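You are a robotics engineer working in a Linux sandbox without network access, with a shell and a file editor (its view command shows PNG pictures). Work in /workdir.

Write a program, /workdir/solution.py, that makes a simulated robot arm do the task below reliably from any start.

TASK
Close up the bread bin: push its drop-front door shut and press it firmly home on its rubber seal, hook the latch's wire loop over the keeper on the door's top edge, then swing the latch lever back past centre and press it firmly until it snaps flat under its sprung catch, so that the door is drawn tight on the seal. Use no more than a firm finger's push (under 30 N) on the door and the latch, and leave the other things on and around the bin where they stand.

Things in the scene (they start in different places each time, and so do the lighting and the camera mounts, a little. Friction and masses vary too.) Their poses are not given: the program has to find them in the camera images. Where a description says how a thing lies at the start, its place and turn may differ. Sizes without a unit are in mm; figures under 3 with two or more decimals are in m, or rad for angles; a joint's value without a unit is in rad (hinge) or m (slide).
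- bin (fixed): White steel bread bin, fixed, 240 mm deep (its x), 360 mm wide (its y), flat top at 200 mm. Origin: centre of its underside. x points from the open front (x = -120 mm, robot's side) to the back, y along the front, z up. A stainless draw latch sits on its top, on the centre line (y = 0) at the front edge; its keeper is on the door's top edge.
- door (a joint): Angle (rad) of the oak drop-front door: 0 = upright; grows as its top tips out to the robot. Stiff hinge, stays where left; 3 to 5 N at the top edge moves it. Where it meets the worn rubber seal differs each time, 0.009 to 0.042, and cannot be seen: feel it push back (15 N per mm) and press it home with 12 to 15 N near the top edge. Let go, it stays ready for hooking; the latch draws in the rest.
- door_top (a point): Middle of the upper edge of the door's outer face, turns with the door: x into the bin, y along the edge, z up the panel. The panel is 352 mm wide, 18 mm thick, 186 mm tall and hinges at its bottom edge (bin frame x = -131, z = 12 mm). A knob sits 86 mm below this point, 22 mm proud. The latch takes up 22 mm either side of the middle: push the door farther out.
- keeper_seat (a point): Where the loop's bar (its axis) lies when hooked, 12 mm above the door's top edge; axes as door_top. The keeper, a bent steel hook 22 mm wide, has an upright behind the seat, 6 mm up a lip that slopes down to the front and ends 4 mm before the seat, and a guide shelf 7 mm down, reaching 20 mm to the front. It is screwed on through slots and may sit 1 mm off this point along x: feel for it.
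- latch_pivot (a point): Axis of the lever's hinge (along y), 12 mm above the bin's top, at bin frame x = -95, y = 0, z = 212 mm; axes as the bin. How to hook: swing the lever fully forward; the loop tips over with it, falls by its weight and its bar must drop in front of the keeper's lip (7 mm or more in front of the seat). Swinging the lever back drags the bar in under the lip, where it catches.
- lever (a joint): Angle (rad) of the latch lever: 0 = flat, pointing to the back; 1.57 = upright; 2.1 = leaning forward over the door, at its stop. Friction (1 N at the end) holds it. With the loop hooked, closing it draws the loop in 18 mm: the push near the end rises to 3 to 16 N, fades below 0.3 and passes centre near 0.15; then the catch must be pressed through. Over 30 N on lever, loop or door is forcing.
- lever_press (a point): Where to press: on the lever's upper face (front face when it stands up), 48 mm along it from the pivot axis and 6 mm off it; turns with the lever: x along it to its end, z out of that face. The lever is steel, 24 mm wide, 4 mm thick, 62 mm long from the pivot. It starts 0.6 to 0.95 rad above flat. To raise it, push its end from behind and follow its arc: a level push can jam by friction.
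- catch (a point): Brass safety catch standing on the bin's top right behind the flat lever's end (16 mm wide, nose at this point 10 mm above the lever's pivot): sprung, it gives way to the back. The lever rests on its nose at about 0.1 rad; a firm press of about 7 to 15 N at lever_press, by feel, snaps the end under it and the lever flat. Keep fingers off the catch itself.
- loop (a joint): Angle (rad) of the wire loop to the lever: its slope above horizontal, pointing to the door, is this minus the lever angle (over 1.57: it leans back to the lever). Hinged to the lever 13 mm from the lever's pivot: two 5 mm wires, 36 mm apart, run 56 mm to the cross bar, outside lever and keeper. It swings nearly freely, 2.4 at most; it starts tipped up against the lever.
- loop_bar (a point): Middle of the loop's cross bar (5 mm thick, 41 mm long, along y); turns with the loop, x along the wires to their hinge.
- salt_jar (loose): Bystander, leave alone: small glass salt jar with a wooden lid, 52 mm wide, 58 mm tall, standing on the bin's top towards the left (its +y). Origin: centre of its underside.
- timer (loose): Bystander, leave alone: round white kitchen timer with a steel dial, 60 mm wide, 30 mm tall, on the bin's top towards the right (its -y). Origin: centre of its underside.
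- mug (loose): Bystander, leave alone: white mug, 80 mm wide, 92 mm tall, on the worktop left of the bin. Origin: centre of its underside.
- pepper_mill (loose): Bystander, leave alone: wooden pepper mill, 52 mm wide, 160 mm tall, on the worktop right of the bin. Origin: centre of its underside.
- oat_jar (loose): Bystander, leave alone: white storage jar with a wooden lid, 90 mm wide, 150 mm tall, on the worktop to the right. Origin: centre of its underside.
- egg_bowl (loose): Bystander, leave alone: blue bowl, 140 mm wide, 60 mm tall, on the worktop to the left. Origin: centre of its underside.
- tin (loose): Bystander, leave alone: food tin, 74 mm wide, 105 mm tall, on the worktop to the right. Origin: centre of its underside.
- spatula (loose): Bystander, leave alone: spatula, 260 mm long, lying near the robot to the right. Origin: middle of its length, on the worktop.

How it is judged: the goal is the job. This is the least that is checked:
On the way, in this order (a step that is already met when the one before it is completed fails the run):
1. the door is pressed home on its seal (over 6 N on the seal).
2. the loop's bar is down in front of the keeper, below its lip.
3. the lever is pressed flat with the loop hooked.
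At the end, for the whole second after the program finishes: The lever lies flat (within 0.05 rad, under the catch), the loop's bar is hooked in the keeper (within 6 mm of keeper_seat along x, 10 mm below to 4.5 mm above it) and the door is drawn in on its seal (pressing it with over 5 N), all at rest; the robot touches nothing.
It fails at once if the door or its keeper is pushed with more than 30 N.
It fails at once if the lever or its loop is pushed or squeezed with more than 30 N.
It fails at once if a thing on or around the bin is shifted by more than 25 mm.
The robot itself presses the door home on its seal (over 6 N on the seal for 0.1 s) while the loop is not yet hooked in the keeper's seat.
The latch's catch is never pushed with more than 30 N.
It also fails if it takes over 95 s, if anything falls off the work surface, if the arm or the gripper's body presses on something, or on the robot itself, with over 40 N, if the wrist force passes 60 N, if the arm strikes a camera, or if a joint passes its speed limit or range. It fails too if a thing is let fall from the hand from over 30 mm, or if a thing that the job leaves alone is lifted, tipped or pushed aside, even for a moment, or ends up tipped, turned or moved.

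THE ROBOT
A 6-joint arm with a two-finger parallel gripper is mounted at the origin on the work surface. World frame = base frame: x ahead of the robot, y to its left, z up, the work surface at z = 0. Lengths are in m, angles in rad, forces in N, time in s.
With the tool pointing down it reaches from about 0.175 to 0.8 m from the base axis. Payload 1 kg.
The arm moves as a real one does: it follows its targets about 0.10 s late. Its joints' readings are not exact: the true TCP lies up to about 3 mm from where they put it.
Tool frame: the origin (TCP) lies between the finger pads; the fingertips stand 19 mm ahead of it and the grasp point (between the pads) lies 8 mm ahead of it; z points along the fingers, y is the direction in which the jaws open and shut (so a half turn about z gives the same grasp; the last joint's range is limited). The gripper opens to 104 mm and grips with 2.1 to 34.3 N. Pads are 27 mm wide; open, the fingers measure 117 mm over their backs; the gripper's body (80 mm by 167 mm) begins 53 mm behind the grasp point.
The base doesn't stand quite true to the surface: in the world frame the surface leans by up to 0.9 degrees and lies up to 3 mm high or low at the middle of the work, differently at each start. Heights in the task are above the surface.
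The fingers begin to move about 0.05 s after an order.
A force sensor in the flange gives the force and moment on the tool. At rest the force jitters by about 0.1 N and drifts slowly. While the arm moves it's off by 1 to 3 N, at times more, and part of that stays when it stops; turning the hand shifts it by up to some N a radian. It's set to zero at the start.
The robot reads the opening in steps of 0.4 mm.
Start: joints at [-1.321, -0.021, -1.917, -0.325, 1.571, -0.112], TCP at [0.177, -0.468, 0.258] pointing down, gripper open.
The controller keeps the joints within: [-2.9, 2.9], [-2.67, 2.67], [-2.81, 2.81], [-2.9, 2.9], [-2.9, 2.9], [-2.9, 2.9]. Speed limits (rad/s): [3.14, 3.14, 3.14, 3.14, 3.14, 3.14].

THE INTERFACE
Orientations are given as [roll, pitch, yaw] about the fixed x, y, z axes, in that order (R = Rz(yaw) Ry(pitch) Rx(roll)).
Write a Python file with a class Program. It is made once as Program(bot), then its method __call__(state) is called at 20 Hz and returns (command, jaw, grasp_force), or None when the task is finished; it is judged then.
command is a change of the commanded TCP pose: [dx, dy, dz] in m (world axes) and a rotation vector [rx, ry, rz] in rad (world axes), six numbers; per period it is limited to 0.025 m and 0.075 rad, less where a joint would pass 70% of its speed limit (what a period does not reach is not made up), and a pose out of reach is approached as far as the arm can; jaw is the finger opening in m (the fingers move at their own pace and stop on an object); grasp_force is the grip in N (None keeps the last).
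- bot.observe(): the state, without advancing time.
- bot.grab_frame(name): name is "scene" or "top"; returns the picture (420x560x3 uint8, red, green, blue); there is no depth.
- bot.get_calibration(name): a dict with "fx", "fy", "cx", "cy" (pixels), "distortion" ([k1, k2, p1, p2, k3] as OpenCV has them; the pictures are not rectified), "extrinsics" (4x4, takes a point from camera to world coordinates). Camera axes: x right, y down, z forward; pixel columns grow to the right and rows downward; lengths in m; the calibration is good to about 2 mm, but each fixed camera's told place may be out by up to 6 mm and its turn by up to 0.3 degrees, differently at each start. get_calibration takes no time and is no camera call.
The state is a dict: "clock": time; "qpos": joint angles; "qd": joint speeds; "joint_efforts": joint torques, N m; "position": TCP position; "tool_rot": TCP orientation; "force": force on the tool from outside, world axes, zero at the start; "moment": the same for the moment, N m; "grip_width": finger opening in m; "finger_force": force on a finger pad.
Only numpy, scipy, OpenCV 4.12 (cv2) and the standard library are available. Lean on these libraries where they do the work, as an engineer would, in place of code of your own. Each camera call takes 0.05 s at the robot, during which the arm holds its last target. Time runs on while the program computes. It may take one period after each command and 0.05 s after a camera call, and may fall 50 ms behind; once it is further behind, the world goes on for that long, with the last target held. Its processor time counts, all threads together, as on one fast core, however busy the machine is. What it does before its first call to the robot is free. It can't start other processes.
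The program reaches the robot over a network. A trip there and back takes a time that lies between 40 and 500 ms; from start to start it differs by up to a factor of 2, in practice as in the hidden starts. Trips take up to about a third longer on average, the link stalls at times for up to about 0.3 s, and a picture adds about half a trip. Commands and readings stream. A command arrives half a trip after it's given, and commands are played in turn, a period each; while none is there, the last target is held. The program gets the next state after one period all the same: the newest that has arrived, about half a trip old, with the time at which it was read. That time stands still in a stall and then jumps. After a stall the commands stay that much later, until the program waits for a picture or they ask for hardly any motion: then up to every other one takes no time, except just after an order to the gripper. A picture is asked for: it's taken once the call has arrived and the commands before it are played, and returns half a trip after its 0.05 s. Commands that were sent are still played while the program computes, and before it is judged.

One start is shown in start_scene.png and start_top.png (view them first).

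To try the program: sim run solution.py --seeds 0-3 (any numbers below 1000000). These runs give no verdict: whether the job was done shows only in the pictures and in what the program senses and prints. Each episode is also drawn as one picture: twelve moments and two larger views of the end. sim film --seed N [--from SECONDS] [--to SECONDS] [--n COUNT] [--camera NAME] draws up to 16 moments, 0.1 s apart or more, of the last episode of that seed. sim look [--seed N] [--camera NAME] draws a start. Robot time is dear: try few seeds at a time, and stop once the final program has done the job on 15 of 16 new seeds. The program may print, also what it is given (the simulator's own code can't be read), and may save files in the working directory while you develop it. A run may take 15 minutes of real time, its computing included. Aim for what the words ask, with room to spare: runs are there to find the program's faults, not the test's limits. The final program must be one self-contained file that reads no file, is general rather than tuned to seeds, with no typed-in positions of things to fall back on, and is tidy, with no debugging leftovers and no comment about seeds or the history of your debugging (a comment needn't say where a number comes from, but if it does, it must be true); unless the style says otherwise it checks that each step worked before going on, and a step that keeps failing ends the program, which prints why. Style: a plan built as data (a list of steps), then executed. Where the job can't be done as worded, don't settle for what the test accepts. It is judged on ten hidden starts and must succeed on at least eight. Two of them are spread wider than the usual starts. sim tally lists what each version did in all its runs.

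View /workdir/start_scene.png

View /workdir/start_top.png

```bash
cd /workdir; ls -la; sim --help; sim run --help; sim look --help; sim film --help; nproc; python3 -c "import scipy,cv2,numpy;print(scipy.__version__,numpy.__version__)"; python3 -c "import matplotlib"
```

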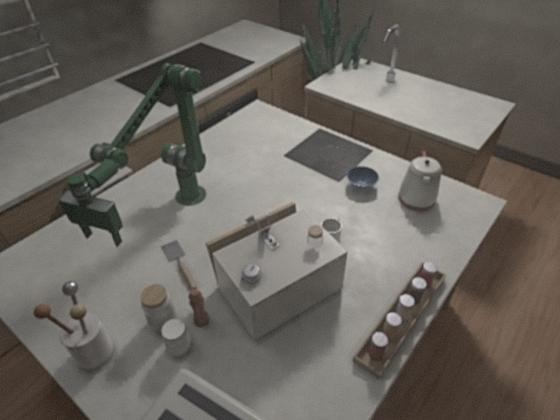

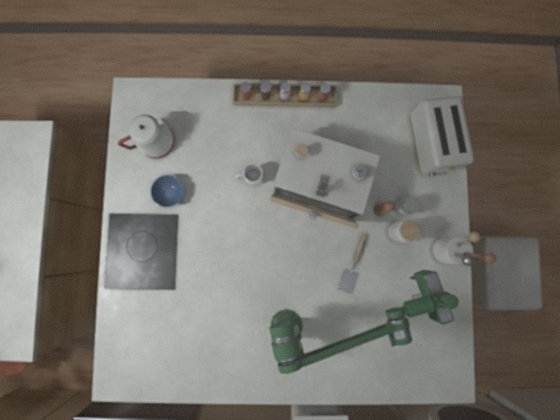

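```text
total 616
drwxr-xr-x  3 agent agent   4096 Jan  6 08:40 .
drwxr-xr-x 23 root  root    4096 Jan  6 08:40 ..
drwxr-xr-x  2 agent agent   4096 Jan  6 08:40 pics
-rw-r--r--  1 agent agent 326975 Jan  1  1970 start_scene.png
-rw-r--r--  1 agent agent 287275 Jan  1  1970 start_top.png
usage: sim [-h] {run,look,film,tally} ...

positional arguments:
  {run,look,film,tally}

options:
  -h, --help            show this help message and exit
usage: sim run [-h] [--seeds SEEDS] [--film] program

positional arguments:
  program

options:
  -h, --help     show this help message and exit
  --seeds SEEDS
  --film
usage: sim look [-h] [--seed SEED] [--camera CAMERA]

options:
  -h, --help       show this help message and exit
  --seed SEED
  --camera CAMERA
usage: sim film [-h] [--seed SEED] [--from START] [--to STOP] [--n N]
                [--camera CAMERA]

options:
  -h, --help       show this help message and exit
  --seed SEED
  --from START
  --to STOP
  --n N
  --camera CAMERA
4
1.16.1 2.3.5
Traceback (most recent call last):
  File "<string>", line 1, in <module>
    import matplotlib
ModuleNotFoundError: No module named 'matplotlib'
```

```bash
cd /workdir; mkdir -p data; cat > grab.py <<'E'
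import numpy as np, pickle, time, os
class Program:
    def __init__(s,bot):
        s.bot=bot
    def __call__(s,st):
        d={'st':st}
        for n in('scene','top'):
            d[n]=[s.bot.grab_frame(n) for _ in range(3)]; d[n+'_cal']=s.bot.get_calibration(n)
        k=len(os.listdir('/workdir/data'))
        pickle.dump(d,open(f'/workdir/data/{k}.pk','wb'))
        print(k,st,s.bot.observe()['clock'],d['top_cal'],d['scene_cal'])
        return None
E
time sim run grab.py --seeds 0-1; ls data pics; sim look --seed 2; sim tally
```

```text
seed 0: ran (2.23 s)
  peaks (forces smoothed over 0.04 s; joint_speed as a share of its limit): {'wrist_N': 0.27, 'joint_speed': 0.0}
  printed:
    1 {'clock': 0.0, 'qpos': array([-1.31872656, -0.01917964, -1.92028962, -0.32010982,  1.57238022,
           -0.11185841]), 'qd': array([ 0.00015189, -0.00165951,  0.00258272, -0.01015568, -0.00137952,
           -0.00016449]), 'joint_efforts': array([ 0.01321914, -8.22388013,  9.14923048, -1.87260093, -0.01270667,
            0.02105498]), 'position': array([ 0.17771554, -0.46523429,  0.25411902]), 'tool_rot': array([-3.13887962,  0.00996326, -1.20686272]), 'force': array([0., 0., 0.]), 'moment': array([-5.06505935e-05, -7.12670032e-04,  4.31101514e-04]), 'finger_force': 0.0, 'grip_width': 0.103846} 0.8917 {'fx': 364.29158409123323, 'fy': 364.29158409123323, 'cx': 280.53864489444936, 'cy': 203.9362959830513, 'distortion': array([-0.04064467,  0.        ,  0.        ,  0.        ,  0.        ]), 'extrinsics': array([[-0.00733884, -0.99332719,  0.11509662,  0.32179505],
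           [-0.99994818,  0.00810192,  0.00616345,  0.02855174],
           [-0.00705483, -0.11504543, -0.99333518,  1.56910385],
           [ 0.        ,  0.        ,  0.        ,  1.        ]])} {'fx': 421.5721086342673, 'fy': 421.5721086342673, 'cx': 280.5529032167678, 'cy': 209.31415797876565, 'distortion': array([0.04375523, 0.        , 0.        , 0.        , 0.        ]), 'extrinsics': array([[ 0.78297764,  0.43306581, -0.4465423 ,  1.15516662],
           [ 0.62201987, -0.53802893,  0.56887269, -0.81924316],
           [ 0.00610664, -0.72317278, -0.69064016,  1.2329628 ],
           [ 0.        ,  0.        ,  0.        ,  1.        ]])}
seed 1: ran (2.25 s)
  peaks (forces smoothed over 0.04 s; joint_speed as a share of its limit): {'wrist_N': 0.01, 'joint_speed': 0.0}
  printed:
    0 {'clock': 0.0, 'qpos': array([-1.32293881, -0.02055148, -1.92028113, -0.32020298,  1.56903273,
           -0.11197756]), 'qd': array([-4.08903585e-05, -2.05954693e-04, -2.45122551e-04,  2.84324583e-04,
            6.25426956e-04,  2.67472411e-06]), 'joint_efforts': array([  0.18818485, -10.40495849,   9.16055833,  -1.86883829,
             0.07860284,   0.04918251]), 'position': array([ 0.17513737, -0.46608985,  0.25481696]), 'tool_rot': array([ 3.14081568,  0.00887274, -1.210957  ]), 'force': array([0., 0., 0.]), 'moment': array([0.00826025, 0.00550652, 0.00311255]), 'finger_force': 0.0, 'grip_width': 0.103846} 0.9167 {'fx': 364.29158409123323, 'fy': 364.29158409123323, 'cx': 280.53864489444936, 'cy': 203.9362959830513, 'distortion': array([-0.04064467,  0.        ,  0.        ,  0.        ,  0.        ]), 'extrinsics': array([[-2.00942355e-02, -9.93687248e-01,  1.10371531e-01,
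             3.23619545e-01],
           [-9.99793814e-01,  2.02942287e-02,  6.88800590e-04,
             5.35312070e-02],
           [-2.92435745e-03, -1.10334933e-01, -9.93890160e-01,
             1.58945043e+00],
           [ 0.00000000e+00,  0.00000000e+00,  0.00000000e+00,
             1.00000000e+00]])} {'fx': 421.5721086342673, 'fy': 421.5721086342673, 'cx': 280.5529032167678, 'cy': 209.31415797876565, 'distortion': array([0.04375523, 0.        , 0.        , 0.        , 0.        ]), 'extrinsics': array([[ 0.78881051,  0.41081592, -0.45717421,  1.17247497],
           [ 0.61462853, -0.53100391,  0.58332376, -0.8293509 ],
           [-0.00312261, -0.74112423, -0.67136065,  1.19132716],
           [ 0.        ,  0.        ,  0.        ,  1.        ]])}
2 run
data:
0.pk
1.pk

pics:
picture: /workdir/pics/look_1.png
version 1, grab.py: 2 runs, on seeds 0-1; peak wrist force 0 N, highest fall 0 mm, largest shift of a thing to be left alone 0 mm
The program as it stands hasn't run.

real	0m4.408s
user	0m0.031s
sys	0m0.008s
```

```bash
cd /workdir; sim run grab.py --seeds 2-11 | grep -v '^  ' ; cat > v.py <<'E'
import pickle,cv2,numpy as np,glob
T=[];S=[]
for k in range(12):
    d=pickle.load(open(f'data/{k}.pk','rb'))
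    T.append(np.mean(d['top'],0).astype(np.uint8)[60:300,170:450,::-1]);S.append(np.mean(d['scene'],0).astype(np.uint8)[140:380,130:410,::-1])
for n,A in(('T',T),('S',S)):
    cv2.imwrite(f'pics/{n}.png',cv2.resize(np.vstack([np.hstack(A[i*4:i*4+4]) for i in range(3)]),None,fx=1.7,fy=1.7,interpolation=cv2.INTER_CUBIC))
E
python3 v.py; ls data
```

View /workdir/pics/T.png

View /workdir/pics/S.png

```text
seed 2: ran (2.2 s)
seed 3: ran (2.29 s)
seed 4: ran (2.11 s)
seed 5: ran (2.02 s)
seed 6: ran (2.27 s)
seed 7: ran (2.16 s)
seed 8: ran (2.22 s)
seed 9: ran (2.24 s)
seed 10: ran (2.43 s)
seed 11: ran (2.09 s)
10 run
0.pk
1.pk
10.pk
11.pk
2.pk
3.pk
4.pk
5.pk
6.pk
7.pk
8.pk
9.pk
```

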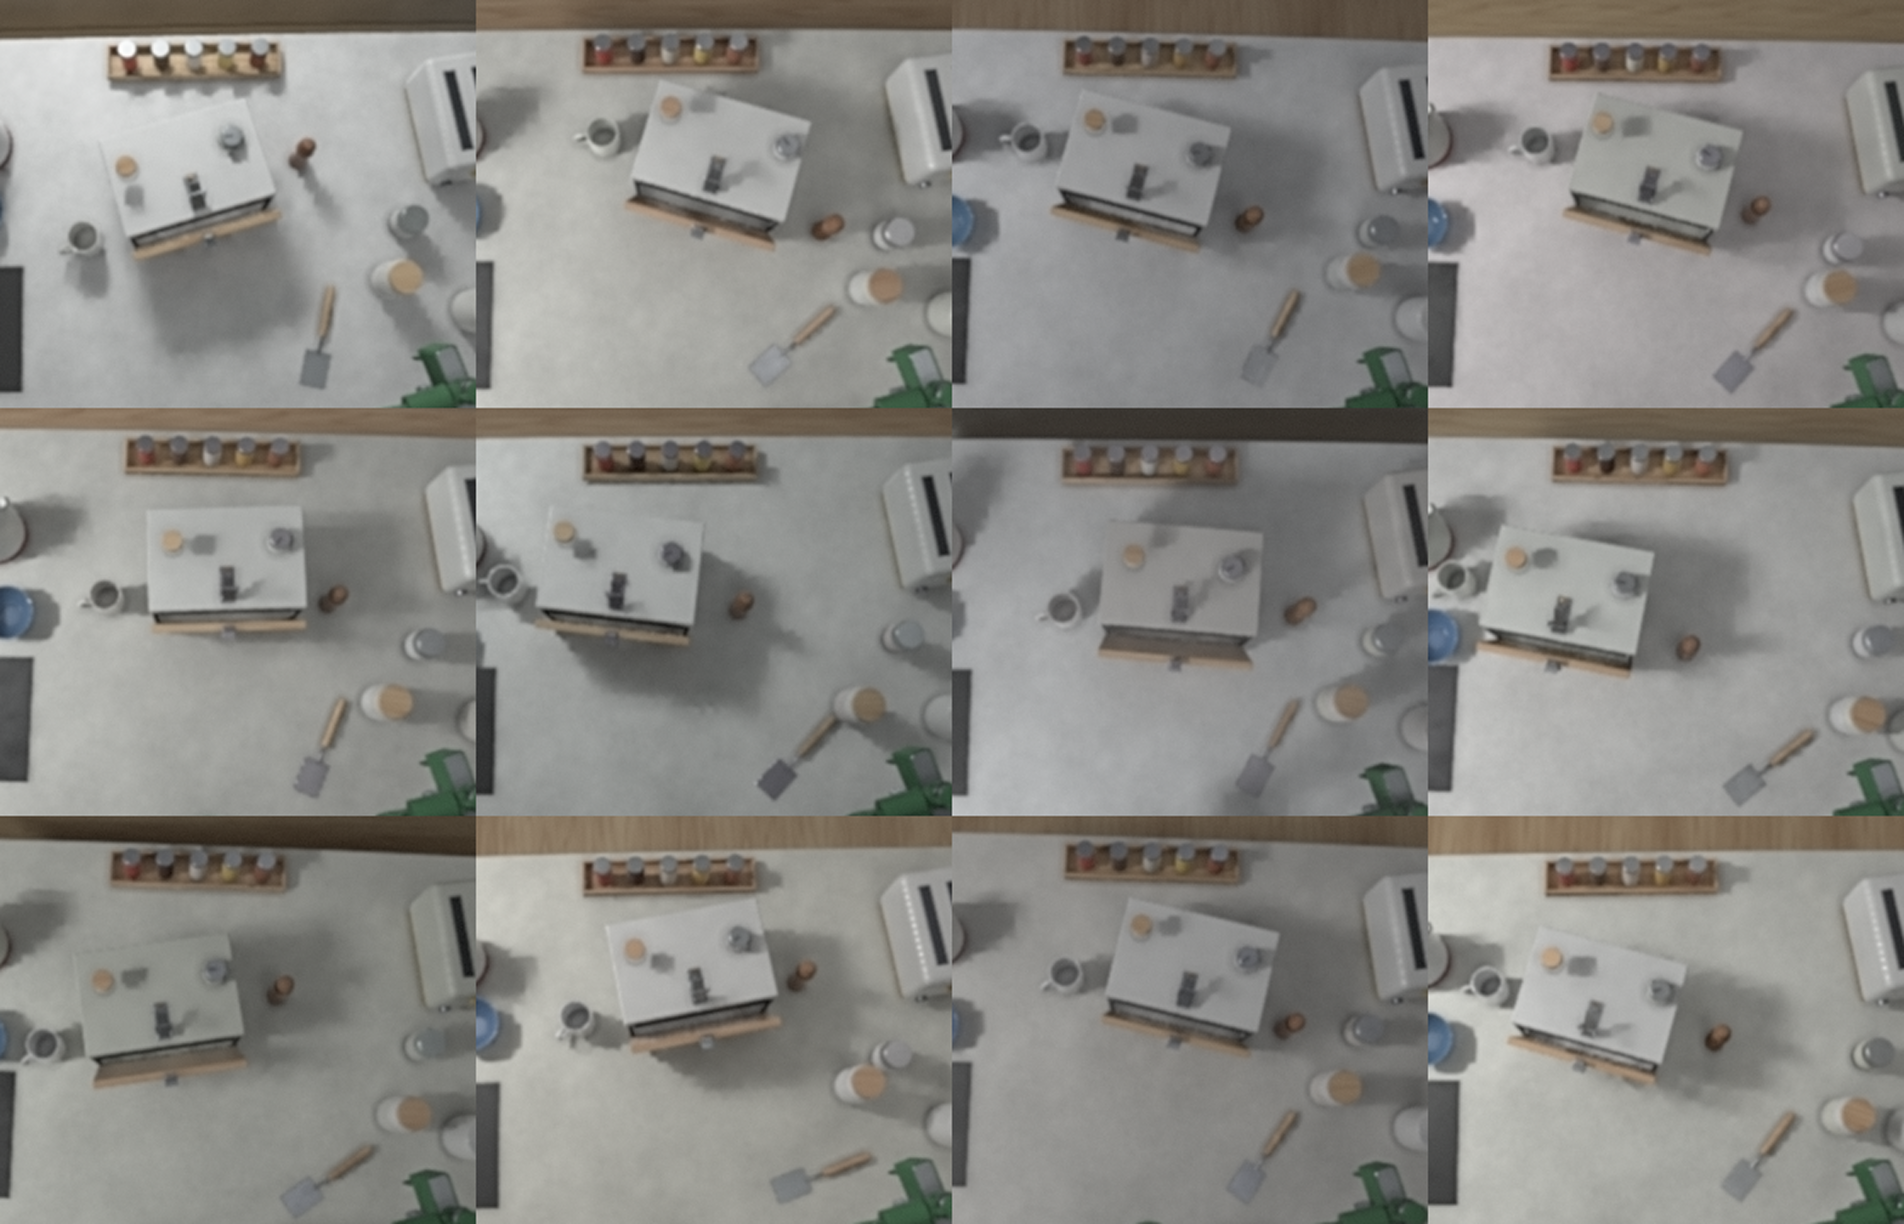

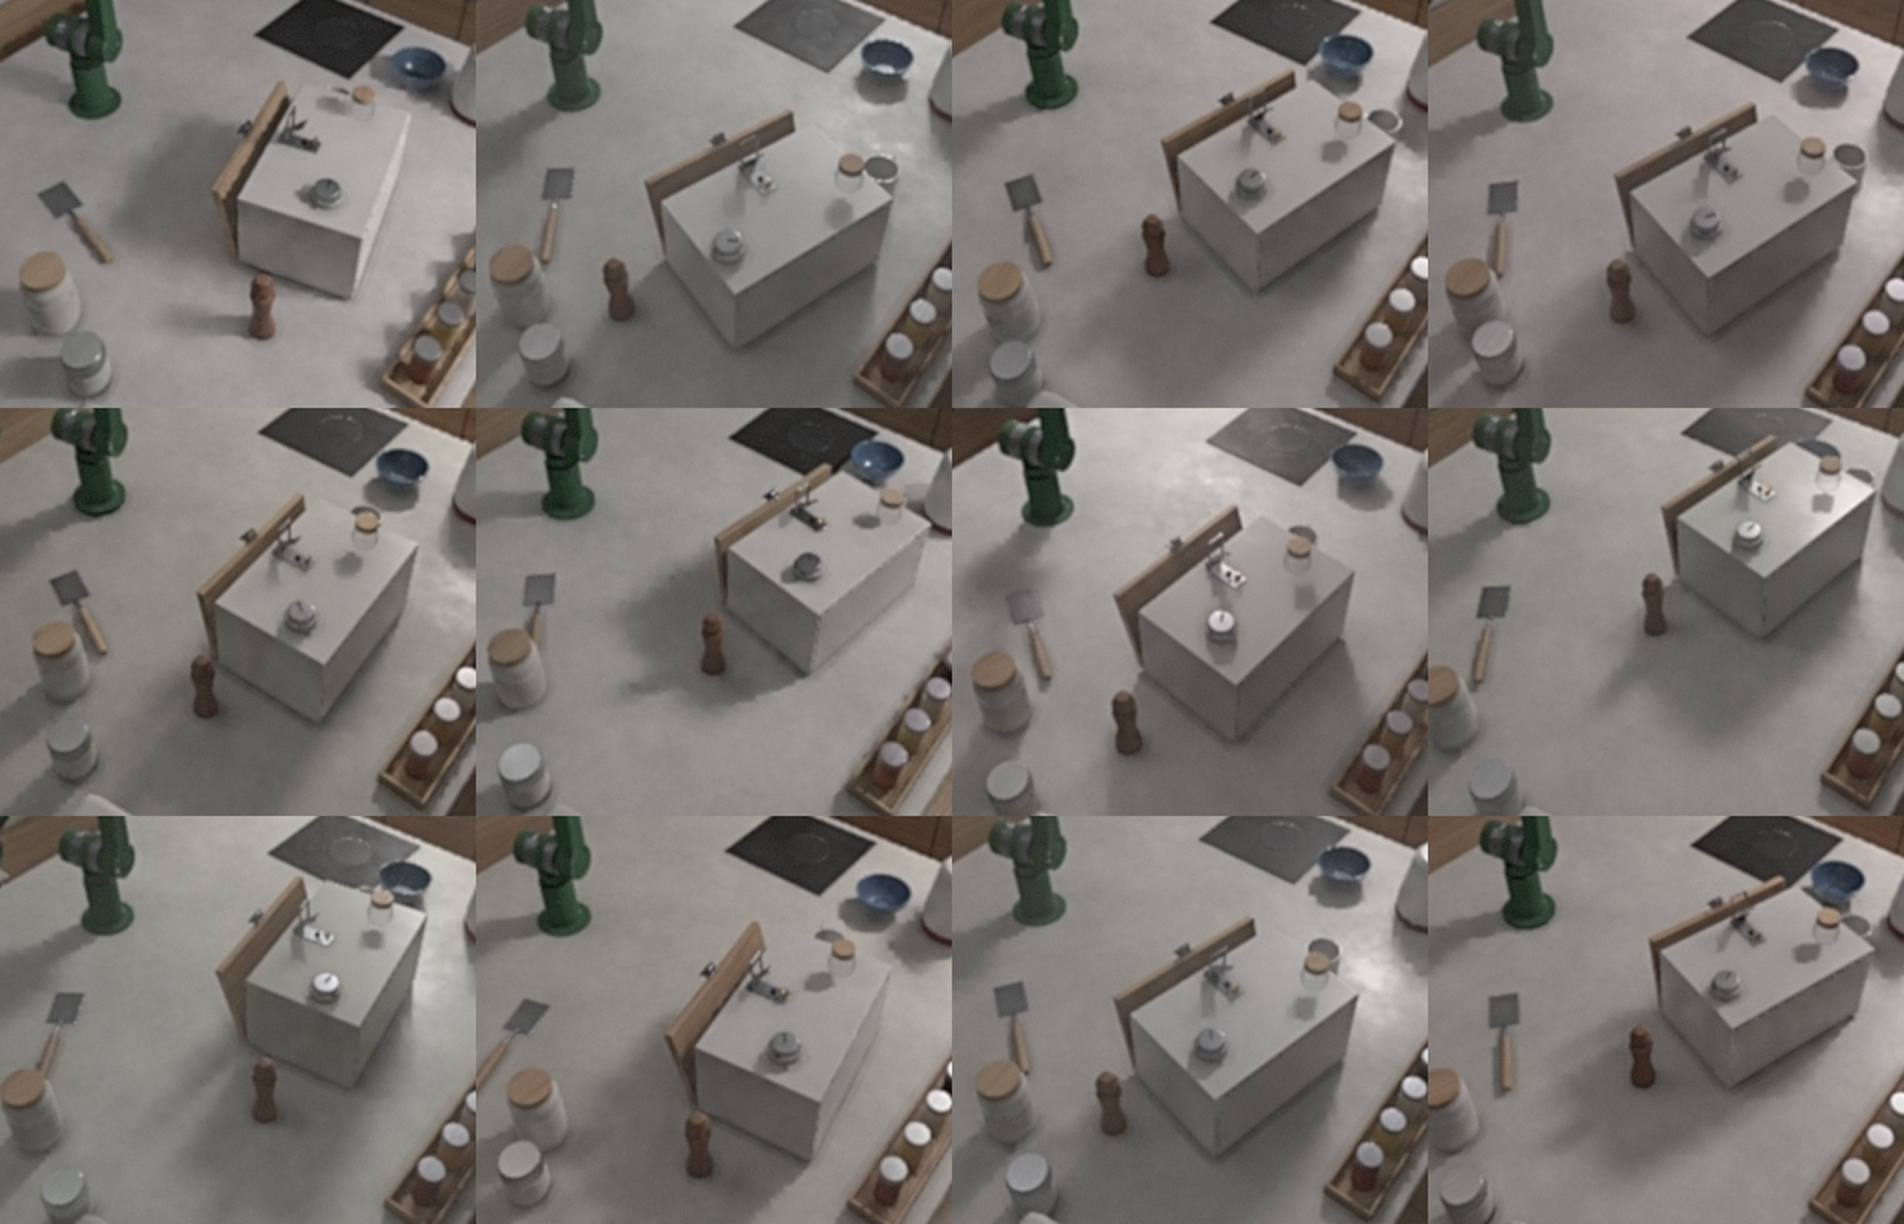

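```bash
cd /workdir; cat > v2.py <<'E'
import pickle,cv2,numpy as np,glob
O=[]
for k,cs,ct in((1,(292,238),(310,163)),(4,(300,225),(304,165)),(9,(300,238),(300,160))):
    d=pickle.load(open(f'data/{k}.pk','rb'))
    r=[]
    for n,c in(('scene',cs),('top',ct)):
        im=np.mean(d[n],0)[c[1]-35:c[1]+45,c[0]-60:c[0]+60,::-1]
        r.append(cv2.resize(np.clip(im*1.3,0,255).astype(np.uint8),None,fx=7,fy=7,interpolation=cv2.INTER_CUBIC))
    O.append(np.hstack(r))
cv2.imwrite('pics/Z.png',np.vstack(O))
E
python3 v2.py; sim look --seed 2 --camera foo; ls pics
```

View /workdir/pics/Z.png

View /workdir/pics/look_1.png

```text
S.png
T.png
Z.png
look_1.png
refused: cameras: scene, top
```

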